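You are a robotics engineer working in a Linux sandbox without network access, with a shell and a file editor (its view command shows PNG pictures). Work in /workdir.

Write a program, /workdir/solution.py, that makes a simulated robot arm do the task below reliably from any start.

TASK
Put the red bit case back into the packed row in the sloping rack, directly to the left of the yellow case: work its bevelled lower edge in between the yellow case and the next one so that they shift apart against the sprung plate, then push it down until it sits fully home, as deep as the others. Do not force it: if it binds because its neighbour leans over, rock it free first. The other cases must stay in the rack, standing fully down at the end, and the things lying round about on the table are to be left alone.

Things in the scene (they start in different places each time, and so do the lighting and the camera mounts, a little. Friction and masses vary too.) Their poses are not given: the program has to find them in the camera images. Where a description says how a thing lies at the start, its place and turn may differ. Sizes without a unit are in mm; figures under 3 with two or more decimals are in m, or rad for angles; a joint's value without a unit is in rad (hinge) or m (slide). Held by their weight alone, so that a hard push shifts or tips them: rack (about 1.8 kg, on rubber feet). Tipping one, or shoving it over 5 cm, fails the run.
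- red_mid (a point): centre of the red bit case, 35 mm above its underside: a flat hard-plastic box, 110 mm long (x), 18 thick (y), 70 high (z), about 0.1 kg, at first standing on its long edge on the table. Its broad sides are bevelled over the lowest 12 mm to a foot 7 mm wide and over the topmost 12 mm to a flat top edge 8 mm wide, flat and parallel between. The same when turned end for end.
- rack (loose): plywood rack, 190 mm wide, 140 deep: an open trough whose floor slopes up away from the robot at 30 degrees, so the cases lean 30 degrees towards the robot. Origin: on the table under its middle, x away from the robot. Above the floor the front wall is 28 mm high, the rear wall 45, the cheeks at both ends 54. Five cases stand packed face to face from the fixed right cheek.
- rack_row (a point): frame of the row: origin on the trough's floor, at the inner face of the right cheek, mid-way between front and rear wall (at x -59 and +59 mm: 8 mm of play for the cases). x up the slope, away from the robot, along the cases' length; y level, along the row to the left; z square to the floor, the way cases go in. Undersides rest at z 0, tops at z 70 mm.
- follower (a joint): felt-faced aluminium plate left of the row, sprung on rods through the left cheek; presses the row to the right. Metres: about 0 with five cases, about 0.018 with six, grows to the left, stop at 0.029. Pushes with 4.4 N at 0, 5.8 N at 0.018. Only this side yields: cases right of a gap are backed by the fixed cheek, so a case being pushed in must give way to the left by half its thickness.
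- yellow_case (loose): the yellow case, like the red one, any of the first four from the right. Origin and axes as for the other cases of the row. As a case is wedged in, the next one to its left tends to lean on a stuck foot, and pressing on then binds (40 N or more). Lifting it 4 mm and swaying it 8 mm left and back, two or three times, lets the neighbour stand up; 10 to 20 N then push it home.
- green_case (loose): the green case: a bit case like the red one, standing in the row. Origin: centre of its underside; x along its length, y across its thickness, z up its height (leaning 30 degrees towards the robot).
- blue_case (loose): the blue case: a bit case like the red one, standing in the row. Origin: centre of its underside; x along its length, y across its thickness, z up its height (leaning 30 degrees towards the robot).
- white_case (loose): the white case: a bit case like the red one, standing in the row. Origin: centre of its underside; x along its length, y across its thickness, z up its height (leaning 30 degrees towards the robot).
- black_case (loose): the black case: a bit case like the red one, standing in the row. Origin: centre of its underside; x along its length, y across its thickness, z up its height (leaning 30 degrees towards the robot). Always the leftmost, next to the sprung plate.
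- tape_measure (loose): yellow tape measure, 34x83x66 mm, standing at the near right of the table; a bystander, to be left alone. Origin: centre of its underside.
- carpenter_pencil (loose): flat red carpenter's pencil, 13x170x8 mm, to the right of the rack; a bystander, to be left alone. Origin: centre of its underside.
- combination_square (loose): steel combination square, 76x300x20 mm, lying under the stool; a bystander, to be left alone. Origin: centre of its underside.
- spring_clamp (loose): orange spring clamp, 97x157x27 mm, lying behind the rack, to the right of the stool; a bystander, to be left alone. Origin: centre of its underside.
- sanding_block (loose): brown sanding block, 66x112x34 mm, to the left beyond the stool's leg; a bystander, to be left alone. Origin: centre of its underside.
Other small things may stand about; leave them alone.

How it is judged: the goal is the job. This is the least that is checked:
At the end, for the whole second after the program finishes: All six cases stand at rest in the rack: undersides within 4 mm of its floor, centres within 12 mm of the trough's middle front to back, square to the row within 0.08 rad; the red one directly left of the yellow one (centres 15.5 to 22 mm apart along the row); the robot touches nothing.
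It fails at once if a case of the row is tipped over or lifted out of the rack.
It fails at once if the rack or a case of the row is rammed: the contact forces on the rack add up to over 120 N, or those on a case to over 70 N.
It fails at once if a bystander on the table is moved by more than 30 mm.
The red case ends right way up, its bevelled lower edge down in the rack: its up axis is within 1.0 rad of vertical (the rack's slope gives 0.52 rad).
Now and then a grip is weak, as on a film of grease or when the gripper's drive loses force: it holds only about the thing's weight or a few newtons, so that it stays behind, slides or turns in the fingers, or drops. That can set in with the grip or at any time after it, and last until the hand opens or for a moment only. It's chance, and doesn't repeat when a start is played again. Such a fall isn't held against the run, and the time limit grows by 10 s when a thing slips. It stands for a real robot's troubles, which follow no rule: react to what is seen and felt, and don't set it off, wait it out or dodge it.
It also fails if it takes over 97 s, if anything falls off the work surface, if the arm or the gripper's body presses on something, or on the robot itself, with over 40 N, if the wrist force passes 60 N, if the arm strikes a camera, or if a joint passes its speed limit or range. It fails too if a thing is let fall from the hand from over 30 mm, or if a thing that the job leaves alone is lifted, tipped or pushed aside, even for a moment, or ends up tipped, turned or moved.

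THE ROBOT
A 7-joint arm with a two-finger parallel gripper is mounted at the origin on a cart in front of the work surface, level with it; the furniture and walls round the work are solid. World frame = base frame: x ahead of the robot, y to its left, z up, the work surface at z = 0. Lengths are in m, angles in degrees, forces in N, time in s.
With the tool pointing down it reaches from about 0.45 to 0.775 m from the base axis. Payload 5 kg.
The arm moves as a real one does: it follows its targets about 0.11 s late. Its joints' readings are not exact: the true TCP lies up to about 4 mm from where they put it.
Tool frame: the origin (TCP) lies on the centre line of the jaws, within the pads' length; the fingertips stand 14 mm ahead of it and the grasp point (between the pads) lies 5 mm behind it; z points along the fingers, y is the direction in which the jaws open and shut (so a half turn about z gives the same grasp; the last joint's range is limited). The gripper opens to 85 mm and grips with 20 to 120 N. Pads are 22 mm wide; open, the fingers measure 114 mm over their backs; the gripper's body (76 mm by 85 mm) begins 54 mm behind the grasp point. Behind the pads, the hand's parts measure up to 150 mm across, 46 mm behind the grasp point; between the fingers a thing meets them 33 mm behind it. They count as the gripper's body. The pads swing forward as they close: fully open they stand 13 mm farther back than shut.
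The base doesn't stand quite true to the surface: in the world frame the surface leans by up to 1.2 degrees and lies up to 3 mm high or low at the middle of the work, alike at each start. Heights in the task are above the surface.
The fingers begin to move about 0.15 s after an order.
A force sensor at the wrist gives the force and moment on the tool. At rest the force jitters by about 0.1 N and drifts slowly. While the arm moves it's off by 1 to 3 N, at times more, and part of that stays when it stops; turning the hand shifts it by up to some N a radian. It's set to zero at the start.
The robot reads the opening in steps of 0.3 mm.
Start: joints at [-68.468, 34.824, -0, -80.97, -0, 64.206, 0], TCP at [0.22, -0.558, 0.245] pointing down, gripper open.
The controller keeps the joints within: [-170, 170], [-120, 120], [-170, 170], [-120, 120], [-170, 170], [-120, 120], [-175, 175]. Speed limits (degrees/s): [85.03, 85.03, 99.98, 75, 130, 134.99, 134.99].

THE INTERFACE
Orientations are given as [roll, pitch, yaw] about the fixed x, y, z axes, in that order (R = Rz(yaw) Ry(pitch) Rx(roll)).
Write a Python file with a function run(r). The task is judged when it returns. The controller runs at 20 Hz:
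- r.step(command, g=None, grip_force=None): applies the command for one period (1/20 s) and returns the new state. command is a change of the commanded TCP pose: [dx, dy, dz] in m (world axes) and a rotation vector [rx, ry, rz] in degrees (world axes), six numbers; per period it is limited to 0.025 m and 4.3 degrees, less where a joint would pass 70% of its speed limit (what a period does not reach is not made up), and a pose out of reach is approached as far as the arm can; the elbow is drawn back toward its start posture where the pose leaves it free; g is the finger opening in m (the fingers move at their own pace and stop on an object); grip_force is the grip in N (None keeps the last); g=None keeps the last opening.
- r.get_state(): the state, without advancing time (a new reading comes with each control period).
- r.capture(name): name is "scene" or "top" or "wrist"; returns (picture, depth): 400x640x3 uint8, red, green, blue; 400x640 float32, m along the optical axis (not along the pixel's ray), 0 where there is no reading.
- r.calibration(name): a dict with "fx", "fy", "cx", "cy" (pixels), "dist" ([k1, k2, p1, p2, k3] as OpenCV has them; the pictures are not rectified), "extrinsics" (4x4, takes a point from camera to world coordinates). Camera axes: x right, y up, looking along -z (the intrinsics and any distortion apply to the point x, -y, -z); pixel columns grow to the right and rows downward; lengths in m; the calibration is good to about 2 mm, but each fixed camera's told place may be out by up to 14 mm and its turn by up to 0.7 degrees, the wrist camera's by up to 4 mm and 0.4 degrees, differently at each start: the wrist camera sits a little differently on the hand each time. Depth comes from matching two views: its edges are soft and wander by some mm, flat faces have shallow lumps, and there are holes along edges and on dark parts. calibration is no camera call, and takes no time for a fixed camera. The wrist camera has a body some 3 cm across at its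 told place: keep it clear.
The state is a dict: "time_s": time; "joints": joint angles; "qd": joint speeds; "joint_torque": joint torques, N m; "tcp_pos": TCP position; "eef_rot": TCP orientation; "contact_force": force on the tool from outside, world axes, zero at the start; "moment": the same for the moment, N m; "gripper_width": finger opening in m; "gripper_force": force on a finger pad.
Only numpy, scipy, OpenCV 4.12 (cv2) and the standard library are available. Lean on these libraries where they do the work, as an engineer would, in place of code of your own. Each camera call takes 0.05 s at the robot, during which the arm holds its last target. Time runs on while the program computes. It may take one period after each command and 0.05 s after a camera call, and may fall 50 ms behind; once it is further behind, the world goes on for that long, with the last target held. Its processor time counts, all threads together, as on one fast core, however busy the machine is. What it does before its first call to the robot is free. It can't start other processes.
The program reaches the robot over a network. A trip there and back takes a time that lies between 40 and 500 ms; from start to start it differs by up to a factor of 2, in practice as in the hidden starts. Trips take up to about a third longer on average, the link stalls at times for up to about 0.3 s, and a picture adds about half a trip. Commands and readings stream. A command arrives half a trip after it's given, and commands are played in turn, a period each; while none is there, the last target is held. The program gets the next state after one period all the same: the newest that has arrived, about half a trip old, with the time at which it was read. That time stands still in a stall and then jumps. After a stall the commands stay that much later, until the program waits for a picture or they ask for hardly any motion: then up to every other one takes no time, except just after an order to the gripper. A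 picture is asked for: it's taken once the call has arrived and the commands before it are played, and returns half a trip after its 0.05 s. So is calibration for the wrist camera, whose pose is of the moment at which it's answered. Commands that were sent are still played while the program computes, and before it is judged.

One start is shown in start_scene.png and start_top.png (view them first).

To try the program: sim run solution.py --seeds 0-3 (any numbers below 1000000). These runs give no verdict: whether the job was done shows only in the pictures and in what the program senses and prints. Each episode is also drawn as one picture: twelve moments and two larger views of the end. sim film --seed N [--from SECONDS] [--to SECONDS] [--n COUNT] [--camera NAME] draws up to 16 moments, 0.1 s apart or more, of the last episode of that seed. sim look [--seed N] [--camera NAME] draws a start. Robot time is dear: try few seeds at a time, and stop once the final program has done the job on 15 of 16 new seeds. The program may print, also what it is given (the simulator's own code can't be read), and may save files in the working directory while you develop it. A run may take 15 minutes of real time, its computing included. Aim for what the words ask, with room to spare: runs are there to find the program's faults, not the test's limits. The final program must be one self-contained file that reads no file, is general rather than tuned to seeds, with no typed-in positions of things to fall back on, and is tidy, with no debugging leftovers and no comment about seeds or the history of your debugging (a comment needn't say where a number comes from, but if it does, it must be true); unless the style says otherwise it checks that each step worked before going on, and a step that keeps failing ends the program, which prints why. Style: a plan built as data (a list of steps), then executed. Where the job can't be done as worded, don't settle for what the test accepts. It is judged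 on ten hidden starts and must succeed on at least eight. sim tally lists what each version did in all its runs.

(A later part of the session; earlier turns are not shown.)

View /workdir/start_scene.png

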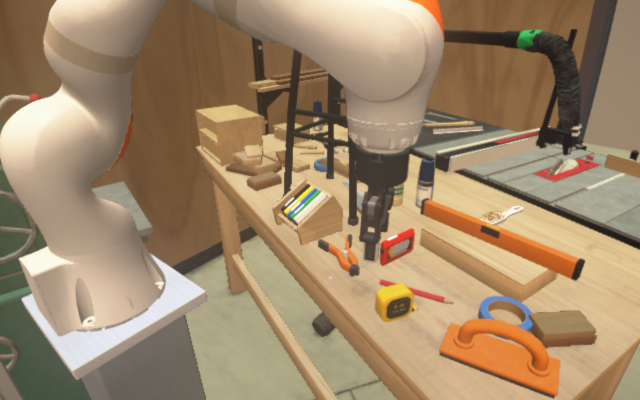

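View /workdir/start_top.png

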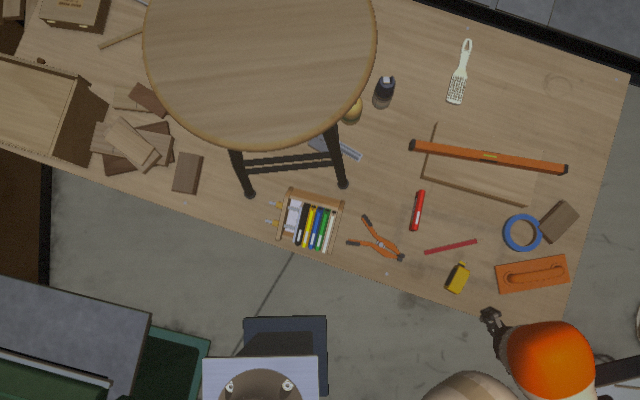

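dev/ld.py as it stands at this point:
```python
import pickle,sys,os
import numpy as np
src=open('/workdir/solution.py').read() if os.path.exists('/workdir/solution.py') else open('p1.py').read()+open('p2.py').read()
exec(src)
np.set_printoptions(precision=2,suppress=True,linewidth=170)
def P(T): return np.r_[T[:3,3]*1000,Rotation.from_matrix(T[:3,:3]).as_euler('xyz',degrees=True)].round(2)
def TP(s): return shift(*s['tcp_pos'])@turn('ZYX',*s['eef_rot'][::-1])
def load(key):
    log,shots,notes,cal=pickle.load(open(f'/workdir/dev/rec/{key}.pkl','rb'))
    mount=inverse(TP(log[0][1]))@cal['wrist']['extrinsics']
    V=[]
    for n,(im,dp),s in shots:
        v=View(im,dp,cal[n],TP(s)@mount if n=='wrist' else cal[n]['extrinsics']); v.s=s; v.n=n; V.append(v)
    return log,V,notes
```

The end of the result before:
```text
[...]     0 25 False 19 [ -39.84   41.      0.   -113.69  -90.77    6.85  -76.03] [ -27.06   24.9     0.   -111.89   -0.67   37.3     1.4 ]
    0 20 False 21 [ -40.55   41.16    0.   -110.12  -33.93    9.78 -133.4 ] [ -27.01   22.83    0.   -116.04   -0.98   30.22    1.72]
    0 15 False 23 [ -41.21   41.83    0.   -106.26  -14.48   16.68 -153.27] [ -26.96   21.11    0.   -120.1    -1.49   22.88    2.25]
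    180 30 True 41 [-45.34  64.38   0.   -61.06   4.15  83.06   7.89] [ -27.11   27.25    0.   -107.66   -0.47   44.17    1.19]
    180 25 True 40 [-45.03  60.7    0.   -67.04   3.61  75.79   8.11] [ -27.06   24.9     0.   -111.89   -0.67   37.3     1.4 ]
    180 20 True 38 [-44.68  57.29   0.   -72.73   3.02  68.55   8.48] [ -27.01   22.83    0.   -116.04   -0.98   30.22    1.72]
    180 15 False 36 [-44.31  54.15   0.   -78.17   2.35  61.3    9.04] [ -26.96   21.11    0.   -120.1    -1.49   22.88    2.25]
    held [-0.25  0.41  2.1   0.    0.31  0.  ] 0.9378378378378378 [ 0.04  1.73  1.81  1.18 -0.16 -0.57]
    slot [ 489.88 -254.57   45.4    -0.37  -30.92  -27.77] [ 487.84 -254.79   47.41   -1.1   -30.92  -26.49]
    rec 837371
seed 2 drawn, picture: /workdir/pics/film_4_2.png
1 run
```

```bash
cd /workdir/dev; cat > a5.py <<'E'
from ld import *
log,V,notes=load(sys.argv[1])
o=[]
for v in V:
    im=v.rgb[...,::-1].copy(); cv2.putText(im,'%.1f'%v.s['time_s'],(5,20),0,.7,(255,255,255),2); o.append(im)
while len(o)%3: o.append(o[0]*0)
cv2.imwrite('v.png',np.vstack([np.hstack(o[i:i+3]) for i in range(0,len(o),3)]))
N={k:(v,i) for k,v,i in notes}
slot,i0=N['slot'];grip=N['grip'][0];R=slot[:3,:3]
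for p,s in log[i0::int(sys.argv[2])]:
    T=TP(s);c=inverse(slot)@T@inverse(grip)
    print('%.2f'%s['time_s'],P(c)[:3],'lead',R.T@(p-s['tcp_pos'])*1000,'F',R.T@s['contact_force'],'M',R.T@s['moment'],'%.1f %.0f'%(s['gripper_width']*1000,s['gripper_force']))
E
python3 a5.py 837371 3
```

View /workdir/dev/v.png

```text
9.97 [ 0.41 10.48 94.5 ] lead [-0.01 -0.72 -0.83] F [-0.68  0.21 -0.91] M [-0.    0.03 -0.  ] 16.4 79
10.12 [ 0.38 10.36 94.38] lead [-0.23 -7.58 -8.09] F [-0.55  0.47 -0.66] M [ 0.02  0.05 -0.01] 16.4 79
10.28 [ 0.4   7.67 91.43] lead [ -0.53 -14.19 -15.  ] F [-0.53  0.81 -0.44] M [ 0.04  0.06 -0.02] 16.4 79
10.42 [ 0.2  -0.56 82.76] lead [-0.29 -8.33 -8.78] F [-0.84 -0.31 -0.93] M [-0.01  0.02  0.  ] 16.4 79
10.57 [-0.09 -7.88 75.21] lead [ 0.09 -1.05 -1.24] F [-0.97 -0.13 -1.95] M [-0.03  0.02  0.01] 16.4 79
10.72 [-0.07 -8.94 74.03] lead [ 0.09  0.02 -0.06] F [-0.74  0.58 -1.17] M [ 0.01  0.04 -0.01] 16.4 79
10.88 [-0.04 -8.98 73.97] lead [ 0.06  0.05 -0.  ] F [-0.71  0.37 -1.04] M [ 0.01  0.04 -0.  ] 16.4 79
11.28 [ 0.01 -8.95 73.99] lead [ 0.02  0.03 -0.81] F [-0.69  0.5  -0.9 ] M [ 0.01  0.04 -0.01] 16.4 79
11.43 [-0.07 -9.   73.72] lead [ 0.09  0.07 -1.75] F [-0.64  0.55 -0.86] M [ 0.01  0.04 -0.01] 16.4 79
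11.57 [-0.   -9.   72.79] lead [ 0.03  0.08 -1.62] F [-0.73  0.31 -1.21] M [ 0.01  0.04 -0.01] 16.4 79
11.73 [-0.04 -8.98 71.87] lead [ 0.06  0.06 -1.49] F [-0.7   0.46 -0.93] M [ 0.02  0.05 -0.01] 16.4 79
11.87 [-0.05 -8.96 70.97] lead [ 0.07  0.04 -1.4 ] F [-0.55  0.45 -1.25] M [ 0.01  0.04 -0.01] 16.4 79
12.03 [-0.03 -8.98 70.1 ] lead [ 0.06  0.06 -1.73] F [-0.56  0.4  -0.95] M [ 0.01  0.04 -0.01] 16.4 79
12.18 [-0.02 -9.01 69.15] lead [ 0.04  0.08 -1.58] F [-0.52 -0.16 -0.29] M [-0.15  0.1   0.05] 16.4 79
12.33 [-0.09 -9.12 68.3 ] lead [ 0.1   0.19 -1.53] F [-0.52 -2.19  1.96] M [-0.59  0.32  0.24] 16.4 79
12.48 [-0.1  -9.26 67.41] lead [ 0.11  0.54 -1.44] F [-0.32 -4.63  4.43] M [-1.09  0.53  0.48] 16.4 79
12.62 [-0.11 -9.31 66.65] lead [ 0.12  0.95 -1.48] F [-0.   -4.32  8.04] M [-1.01  0.88  0.39] 16.4 80
12.78 [-0.16 -8.88 65.76] lead [ 0.16  0.91 -1.39] F [-0.31 -3.99  8.08] M [-1.03  0.94  0.4 ] 16.4 80
12.93 [-0.22 -8.48 64.97] lead [ 0.2   0.88 -1.4 ] F [-0.58 -4.59  8.51] M [-1.1   0.98  0.43] 16.4 80
13.08 [-0.24 -8.16 64.13] lead [ 0.23  0.93 -1.36] F [-0.68 -4.83  8.46] M [-1.16  1.02  0.47] 16.4 80
13.23 [-0.24 -7.83 63.33] lead [ 0.22  0.96 -1.36] F [-0.51 -5.04  8.99] M [-1.23  1.05  0.51] 16.4 80
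13.38 [-0.24 -7.48 62.51] lead [ 0.23  0.98 -1.34] F [-0.54 -5.47  9.32] M [-1.28  1.09  0.53] 16.4 80
13.53 [-0.22 -7.1  61.81] lead [ 0.21  0.98 -1.44] F [-0.54 -5.48 10.01] M [-1.31  1.16  0.53] 16.4 80
13.68 [-0.26 -6.71 60.95] lead [ 0.24  0.95 -1.38] F [-0.44 -5.58 10.53] M [-1.33  1.22  0.54] 16.4 80
13.83 [-0.24 -6.43 60.16] lead [ 0.23  1.03 -1.39] F [-0.35 -5.74 11.42] M [-1.37  1.31  0.55] 16.4 80
13.97 [-0.28 -6.07 59.48] lead [ 0.26  1.05 -1.51] F [-0.49 -5.72 12.44] M [-1.37  1.39  0.55] 16.4 80
14.13 [-0.32 -5.64 58.63] lead [ 0.29  0.99 -1.45] F [ 0.18 -5.61 13.94] M [-1.35  1.52  0.53] 16.4 80
14.27 [-0.25 -5.29 57.82] lead [ 0.24  1.01 -1.44] F [-1.09 -4.79  6.79] M [-1.24  0.92  0.45] 16.4 80
14.41 [-0.23 -4.91 57.12] lead [ 0.22  1.01 -1.55] F [-0.45 -5.67  9.85] M [-1.35  1.17  0.54] 16.4 80
14.58 [-0.23 -4.49 56.17] lead [ 0.21  0.96 -1.39] F [-0.89 -5.78  9.68] M [-1.41  1.16  0.59] 16.4 80
14.72 [-0.25 -4.23 55.4 ] lead [ 0.24  1.06 -1.43] F [-0.65 -6.13  9.55] M [-1.45  1.14  0.62] 16.4 80
14.88 [-0.28 -3.86 54.54] lead [ 0.26  1.06 -1.37] F [-0.91 -6.38  8.97] M [-1.49  1.1   0.65] 16.4 80
15.03 [-0.26 -3.47 53.74] lead [ 0.24  1.04 -1.36] F [-0.71 -6.79  8.91] M [-1.53  1.08  0.68] 16.4 80
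15.17 [-0.23 -3.18 53.07] lead [ 0.22  1.12 -1.5 ] F [-1.05 -6.79  9.02] M [-1.57  1.07  0.71] 16.4 80
15.33 [-0.2  -2.8  52.12] lead [ 0.19  1.11 -1.35] F [-0.92 -6.88  8.74] M [-1.6   1.03  0.72] 16.4 80
15.47 [-0.26 -2.42 51.37] lead [ 0.25  1.1  -1.39] F [-0.75 -7.35  8.7 ] M [-1.62  1.01  0.74] 16.4 80
15.63 [-0.22 -2.03 50.52] lead [ 0.21  1.08 -1.35] F [-0.85 -7.15  8.4 ] M [-1.62  0.97  0.75] 16.4 80
15.78 [-0.22 -1.72 49.77] lead [ 0.21  1.14 -1.4 ] F [-0.71 -7.22  8.31] M [-1.64  0.96  0.76] 16.4 80
15.93 [-0.24 -1.28 48.92] lead [ 0.23  1.08 -1.34] F [-0.63 -7.01  8.24] M [-1.62  0.95  0.76] 16.4 80
16.07 [-0.2  -0.98 48.16] lead [ 0.19  1.14 -1.39] F [-0.77 -7.26  8.38] M [-1.62  0.95  0.76] 16.4 80
16.23 [-0.26 -0.58 47.37] lead [ 0.24  1.12 -1.39] F [-0.63 -7.45  8.31] M [-1.61  0.95  0.76] 16.4 80
16.38 [-0.22 -0.23 46.55] lead [ 0.21  0.77 -1.37] F [-0.7  -7.62  6.22] M [-1.67  0.79  0.77] 16.4 80
16.53 [-0.18 -0.08 45.68] lead [ 0.18  0.62 -1.31] F [-0.67 -8.05  6.93] M [-1.74  0.83  0.81] 16.4 80
16.68 [-0.22 -0.12 44.89] lead [ 0.21  0.65 -1.32] F [-0.98 -8.07  6.84] M [-1.73  0.82  0.81] 16.4 80
16.79 [-0.17 -0.09 44.37] lead [ 0.17  0.62 -1.6 ] F [-0.65 -8.26  7.35] M [-1.79  0.86  0.83] 16.4 80
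16.98 [-0.18 -0.11 43.36] lead [ 0.17  0.64 -0.98] F [-0.57 -8.3   7.38] M [-1.8   0.86  0.84] 16.4 80
17.12 [-0.17 -0.16 42.75] lead [ 0.17  0.69 -1.57] F [-0.89 -8.47  7.4 ] M [-1.83  0.89  0.86] 16.4 80
17.28 [-0.22 -0.09 41.97] lead [ 0.21  0.62 -1.2 ] F [-0.64 -8.51  8.01] M [-1.85  0.91  0.87] 16.4 80
17.43 [-0.23 -0.15 41.08] lead [ 0.22  0.68 -1.5 ] F [-0.66 -8.59  8.17] M [-1.87  0.93  0.88] 16.4 80
17.58 [-0.23 -0.09 40.45] lead [ 0.22  0.62 -1.68] F [-0.55 -8.43  8.47] M [-1.84  0.98  0.86] 16.4 80
17.73 [-0.22 -0.1  39.49] lead [ 0.21  0.63 -1.52] F [-0.65 -8.47  8.74] M [-1.82  1.    0.84] 16.4 80
17.88 [-0.24 -0.17 38.81] lead [ 0.22  0.69 -1.64] F [-0.76 -8.44  9.27] M [-1.83  1.06  0.84] 16.4 80
18.03 [-0.23 -0.13 37.89] lead [ 0.22  0.66 -0.72] F [-0.47 -8.64 10.24] M [-1.85  1.12  0.84] 16.4 80
18.18 [-0.28 -0.1  37.43] lead [ 0.26  0.63 -0.26] F [-0.35 -8.39 10.15] M [-1.83  1.14  0.83] 16.4 80
18.33 [-0.29 -0.08 37.4 ] lead [ 0.27  0.61 -0.23] F [-0.51 -8.27 10.78] M [-1.81  1.18  0.83] 16.4 80
18.48 [-0.28 -0.12 37.4 ] lead [ 0.26  0.65 -0.23] F [-0.45 -8.29 10.75] M [-1.81  1.18  0.82] 16.4 80
18.62 [-0.29 -0.08 37.39] lead [ 0.27  0.61 -0.22] F [-0.49 -8.38 10.76] M [-1.82  1.18  0.83] 16.4 80
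18.77 [-0.23 -0.14 37.42] lead [ 0.22  0.67 -0.24] F [-0.51 -8.26 10.76] M [-1.81  1.19  0.83] 16.4 80
```

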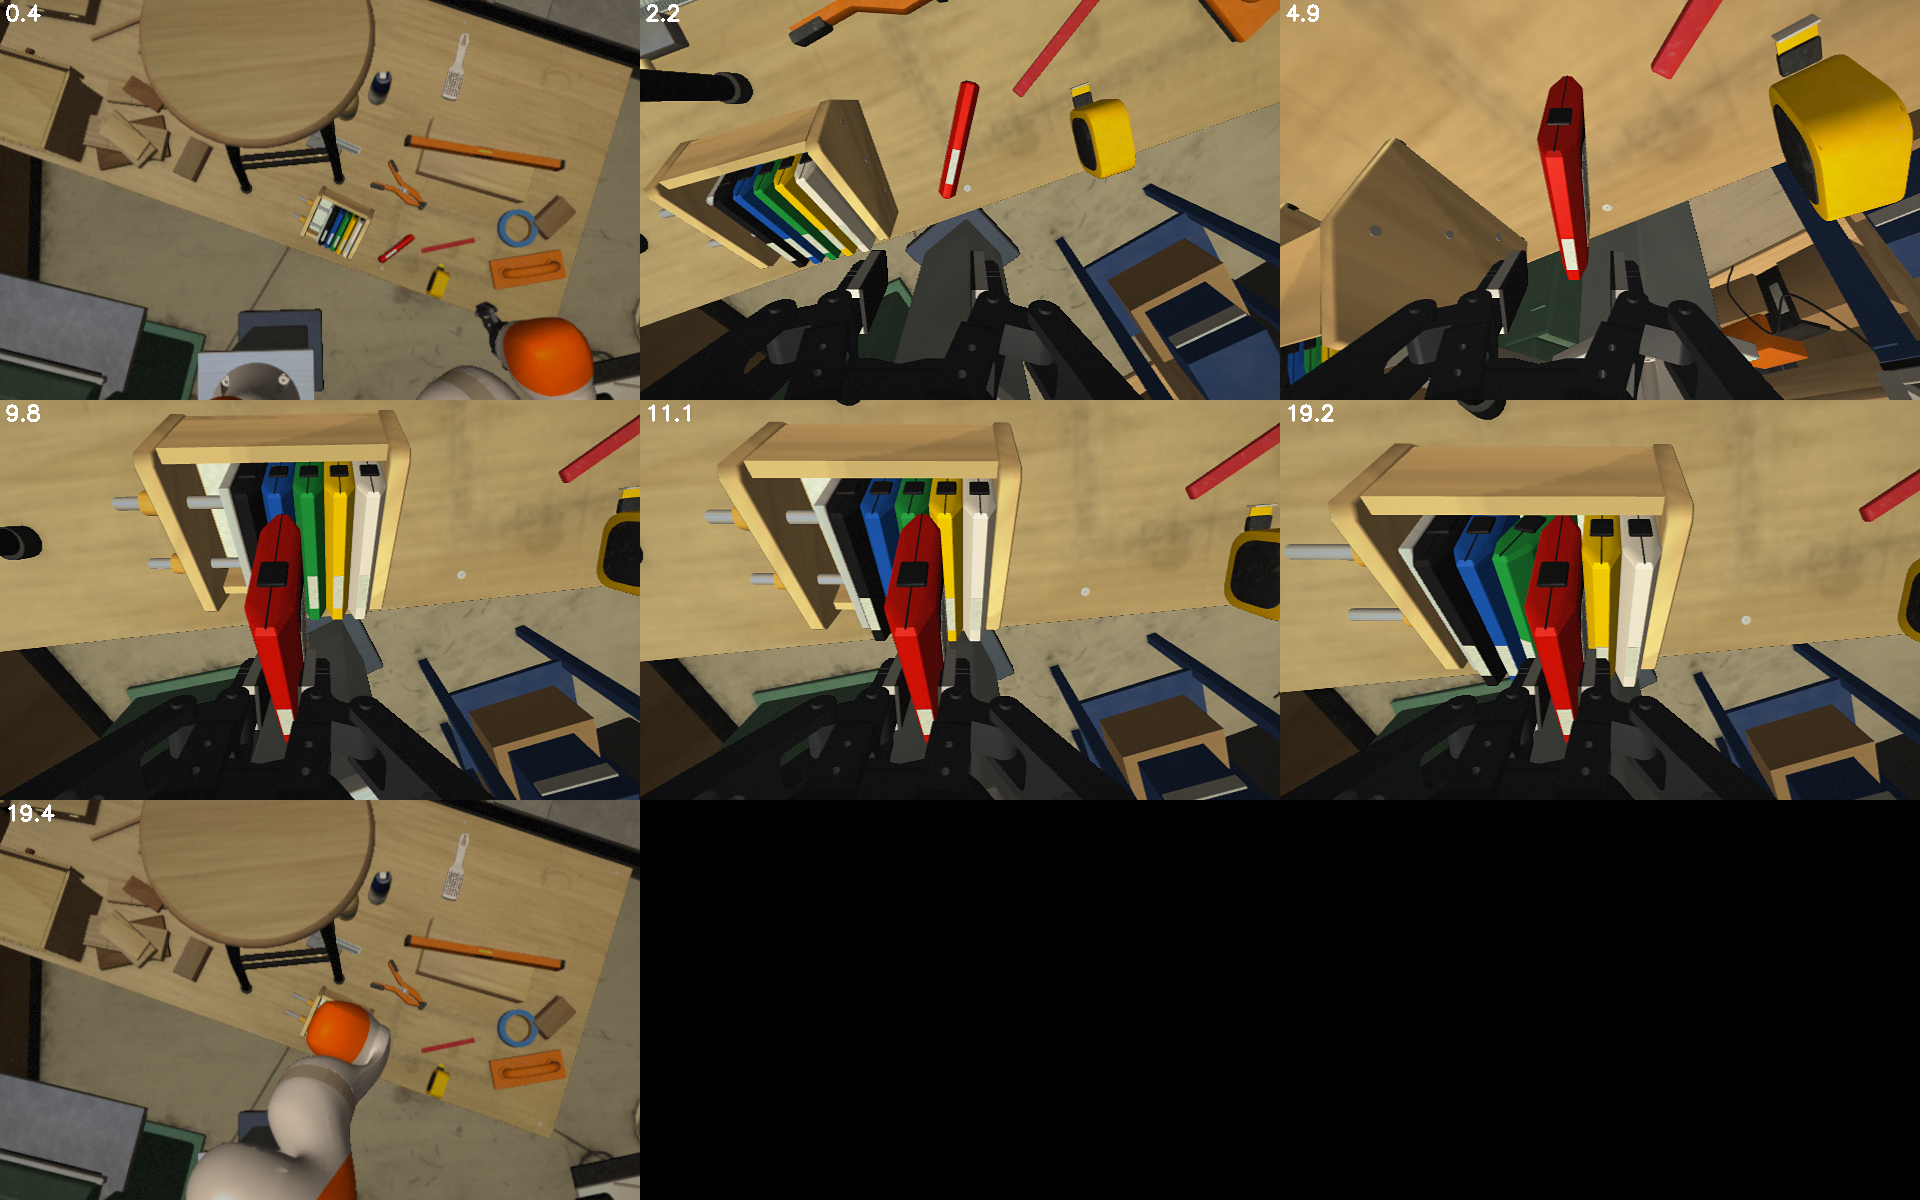

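```bash
cd /workdir/dev; cat > a6.py <<'E'
from ld import *
log,V,notes=load('837371')
o=[]
for k in (3,4,5):
    v=V[k];guess=TP(v.s)@inverse(grasp_on_case(30));mask=v.blobs(v.colour('red'),100)[0]
    for free in ([0,1,2,4],[0,1,2,3,4,5]):
        h,q=fit_case(v,mask,guess,free);print(P(inverse(guess)@h),q)
        if k==3:
            im=cv2.resize(v.rgb[100:350,220:330,::-1],None,fx=5,fy=5,interpolation=cv2.INTER_CUBIC)
            for p in v.project(apply(h,CORNERS)): cv2.circle(im,tuple(((p-[220,100])*5+2).astype(int).tolist()),3,(0,255,0),-1)
            o.append(im)
    if k==3:
        d=outside_case(h,v.points[100:350,220:330]);e=cv2.applyColorMap(np.clip(128+d*1000*40,0,255).astype(np.uint8),cv2.COLORMAP_JET);e[~mask[100:350,220:330]]=0
        o.append(cv2.resize(e,None,fx=5,fy=5,interpolation=0))
cv2.imwrite('v.png',np.hstack(o))
tb=fit_table(V[1]);slot=notes[0][1]
for k in (1,3,4,5):
    try: print(P(inverse(slot)@fit_slot(V[k],slot,tb)))
    except Exception as e: print(e)
E
python3 a6.py
```

View /workdir/dev/v.png

```text
[-0.23  0.39  2.08  0.    0.31  0.  ] 0.9378378378378378
[ 0.06  1.7   1.8   1.18 -0.17 -0.57] 0.9393530997304582
[-0.09  0.44  2.1  -0.    0.2   0.  ] 0.9378453038674033
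[ 0.13  1.56  1.87  1.02 -0.14 -0.39] 0.9352617079889807
[-0.27  0.27  2.25  0.    0.38 -0.  ] 0.9396325459317585
[ 0.25  2.03  1.81  1.55 -0.33 -0.76] 0.9293193717277487
[-0.8   6.44 -0.83  0.14  0.02  0.24]
[ 0.02 -0.03 -0.01 -0.    0.02  0.  ]
[-0.54 -4.62  0.88  1.6  -0.02  2.78]
[ 0.15 -0.17  0.03  0.1   0.02  0.18]
```

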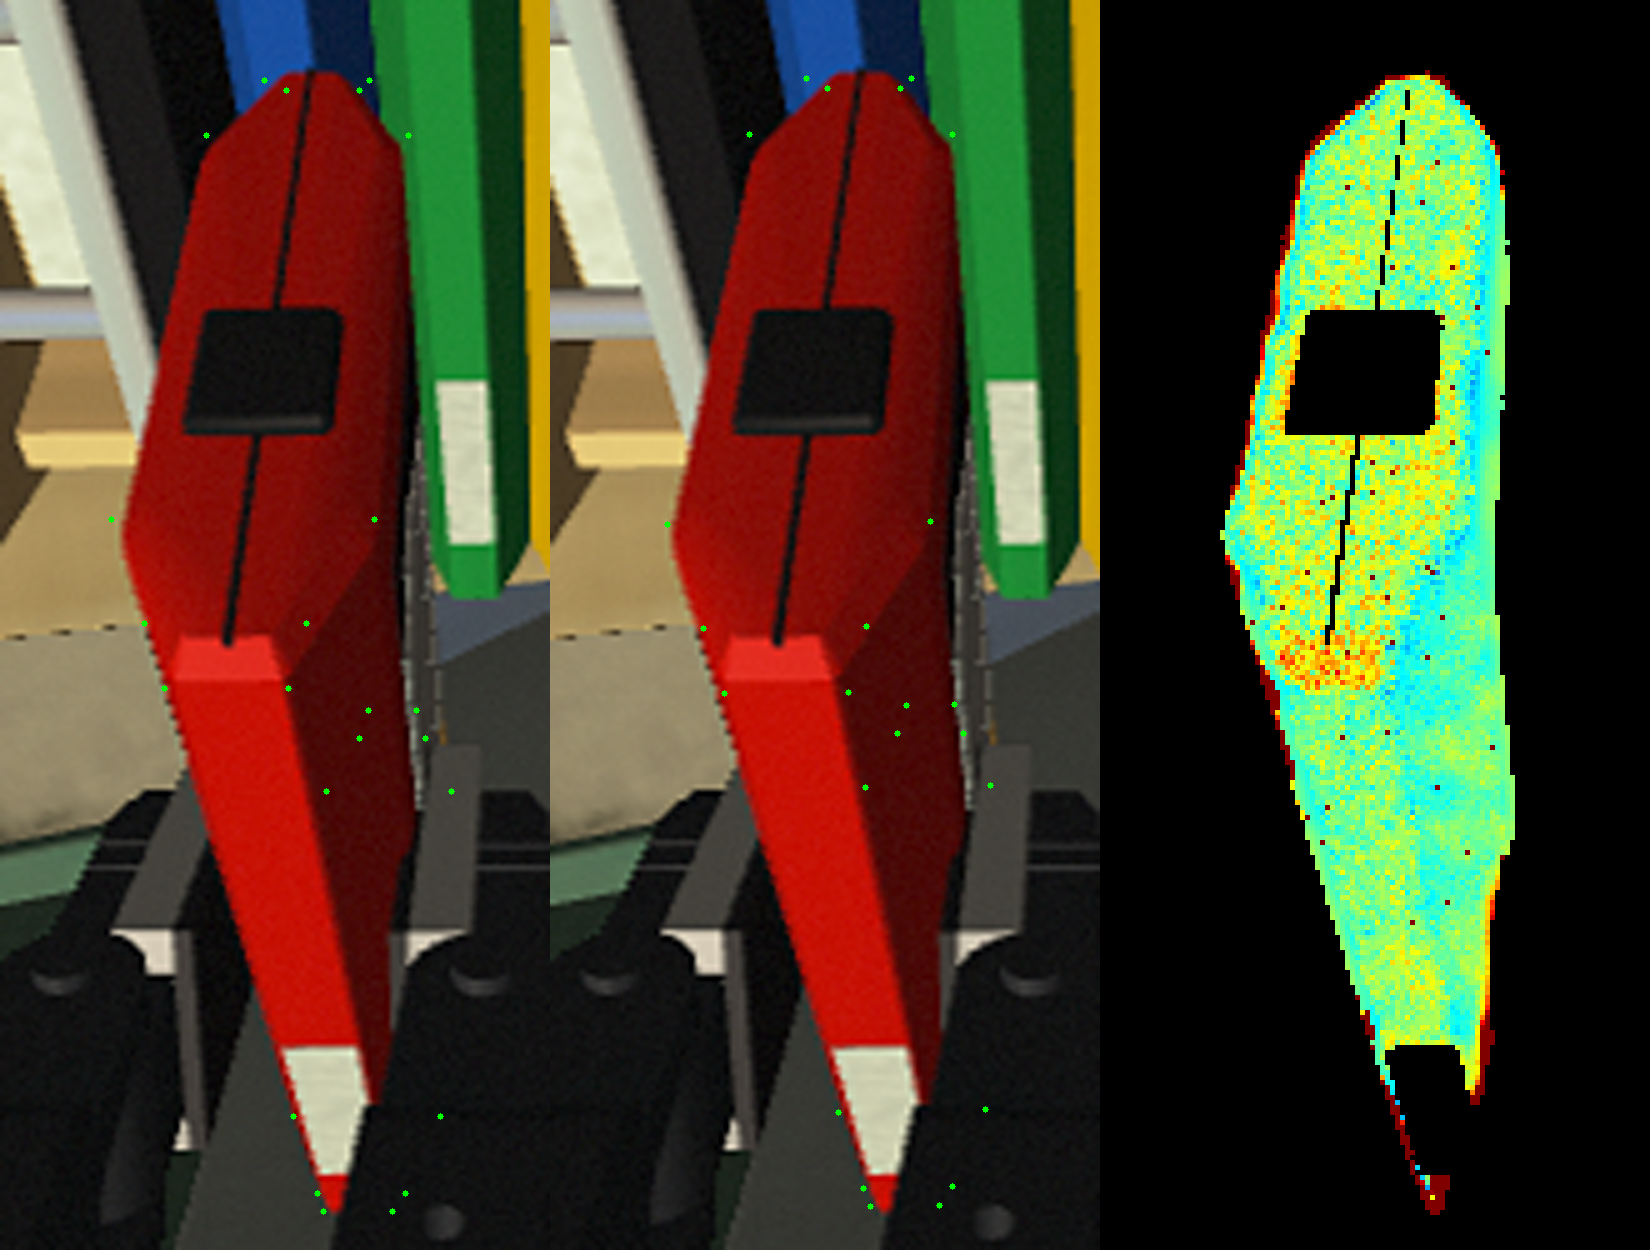

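```bash
cd /workdir/dev; cat > a7.py <<'E'
import ld
from ld import *
log,V,notes=load('837371')
def corners(a,c,L=55,T=9):
    pts=[]
    for z,ins in ((0,a),(a,0),(12,0),(58,0),(70-a,0),(70,a)):
        t=np.interp(z,[0,12,58,70],[3.5,T,T,4]); cc=0.01 if ins else c
        for e in (-1,1):
            for s in (-1,1):
                pts+= [(e*(L-ins),s*(t-cc),z),(e*(L-ins-cc),s*t,z)]
    return np.array(pts)*MM
for a,c,L,T in [(3,.01,55,9),(2,1,55,9),(2,2,55,9),(2,1.5,55,9),(2.5,2.5,55,9),(3,3,55,9),(1.5,1.5,55,9),(2,2,54.5,9),(2,2,55,8.7)]:
    ld.CORNERS=corners(a,c,L,T); ld.FACES=np.unique(ConvexHull(ld.CORNERS).equations.round(4),axis=0)
    print(a,c,L,T,len(ld.FACES))
    for k in (3,5):
        v=V[k];guess=TP(v.s)@inverse(grasp_on_case(30));mask=v.blobs(v.colour('red'),100)[0]
        for free in ([0,1,2,4],[0,1,2,3,4,5]):
            h,q=fit_case(v,mask,guess,free)
            body=cv2.erode(mask.astype(np.uint8),np.ones((5,5),np.uint8)).astype(bool)&v.valid
            rim=np.vstack(cv2.findContours(mask.astype(np.uint8),0,1)[0])[:,0];rim=rim[beyond_hull(rim,rim)>-1]
            print('   ',P(inverse(guess)@h),round(q,2),np.mean(abs(outside_case(h,v.points[body]))).round(5)*1000,np.median(abs(beyond_hull(v.project(apply(h,ld.CORNERS)),rim)+.5)).round(2))
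E
python3 a7.py
```

```text
3 0.01 55 9 34
    [-0.23  0.38  2.09  0.    0.3   0.  ] 0.94 0.36000000000000004 0.64
    [ 0.06  1.7   1.8   1.19 -0.17 -0.57] 0.94 0.4 0.77
    [-0.27  0.27  2.25  0.    0.37 -0.  ] 0.94 0.38 1.17
    [ 0.25  2.03  1.81  1.54 -0.33 -0.76] 0.93 0.42000000000000004 0.76
2 1 55 9 34
    [-0.18  0.48  2.02  0.    0.24  0.  ] 0.94 0.34 0.52
    [-0.11  1.74  1.9   1.25  0.01 -0.41] 0.94 0.36000000000000004 0.45
    [-0.27  0.35  2.18  0.    0.31 -0.  ] 0.94 0.35 0.6
    [-0.01  1.74  1.93  1.27 -0.08 -0.55] 0.94 0.38 0.58
2 2 55 9 34
    [0.11 0.56 1.93 0.   0.11 0.  ] 0.94 0.32 0.63
    [ 0.09  1.76  1.89  1.26  0.08 -0.34] 0.94 0.32 0.33
    [ 0.05  0.46  2.06  0.    0.14 -0.  ] 0.94 0.32 0.48
    [ 0.13  1.61  1.93  1.13 -0.03 -0.44] 0.94 0.33 0.4
2 1.5 55 9 34
    [-0.05  0.53  1.96  0.    0.16  0.  ] 0.94 0.33 0.53
    [-0.06  1.74  1.9   1.25  0.06 -0.36] 0.94 0.34 0.34
    [-0.13  0.4   2.12  0.    0.22 -0.  ] 0.94 0.33 0.5
    [ 0.03  1.65  1.93  1.17 -0.06 -0.49] 0.94 0.35 0.44
2.5 2.5 55 9 34
    [0.3  0.59 1.9  0.   0.08 0.  ] 0.94 0.34 0.6
    [ 0.29  1.79  1.86  1.28  0.07 -0.32] 0.94 0.33 0.31
    [ 0.28  0.5   2.01  0.    0.07 -0.  ] 0.94 0.33 0.52
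    [ 0.35  1.64  1.88  1.13 -0.08 -0.43] 0.94 0.34 0.34
3 3 55 9 34
    [0.52 0.61 1.88 0.   0.06 0.  ] 0.94 0.39 0.63
    [ 0.57  1.84  1.81  1.3   0.01 -0.34] 0.94 0.37 0.35
    [ 0.53  0.54  1.96  0.    0.03 -0.  ] 0.94 0.39 0.51
    [ 0.59  1.7   1.84  1.16 -0.1  -0.41] 0.94 0.38 0.34
1.5 1.5 55 9 34
    [-0.09  0.53  1.97  0.    0.18  0.  ] 0.94 0.33 0.59
    [-0.12  1.73  1.92  1.26  0.11 -0.34] 0.94 0.34 0.36
    [-0.18  0.41  2.13  0.    0.23 -0.  ] 0.94 0.33 0.54
    [-0.05  1.62  1.96  1.16 -0.   -0.46] 0.94 0.35 0.48
2 2 54.5 9 34
    [0.59 0.57 1.94 0.   0.13 0.  ] 0.94 0.32 0.61
    [ 0.55  1.75  1.92  1.26  0.14 -0.32] 0.94 0.32 0.33
    [ 0.53  0.46  2.07  0.    0.16 -0.  ] 0.94 0.32 0.49
    [ 0.59  1.6   1.95  1.12  0.01 -0.42] 0.94 0.33 0.39
2 2 55 8.7 34
    [0.2  0.6  1.94 0.   0.13 0.  ] 0.94 0.34 0.55
    [ 0.25  1.67  1.98  0.96  0.04 -0.34] 0.94 0.33 0.43
    [ 0.21  0.54  2.02  0.    0.09 -0.  ] 0.94 0.34 0.46
    [ 0.3   1.45  2.03  0.75 -0.09 -0.42] 0.94 0.34 0.37
```

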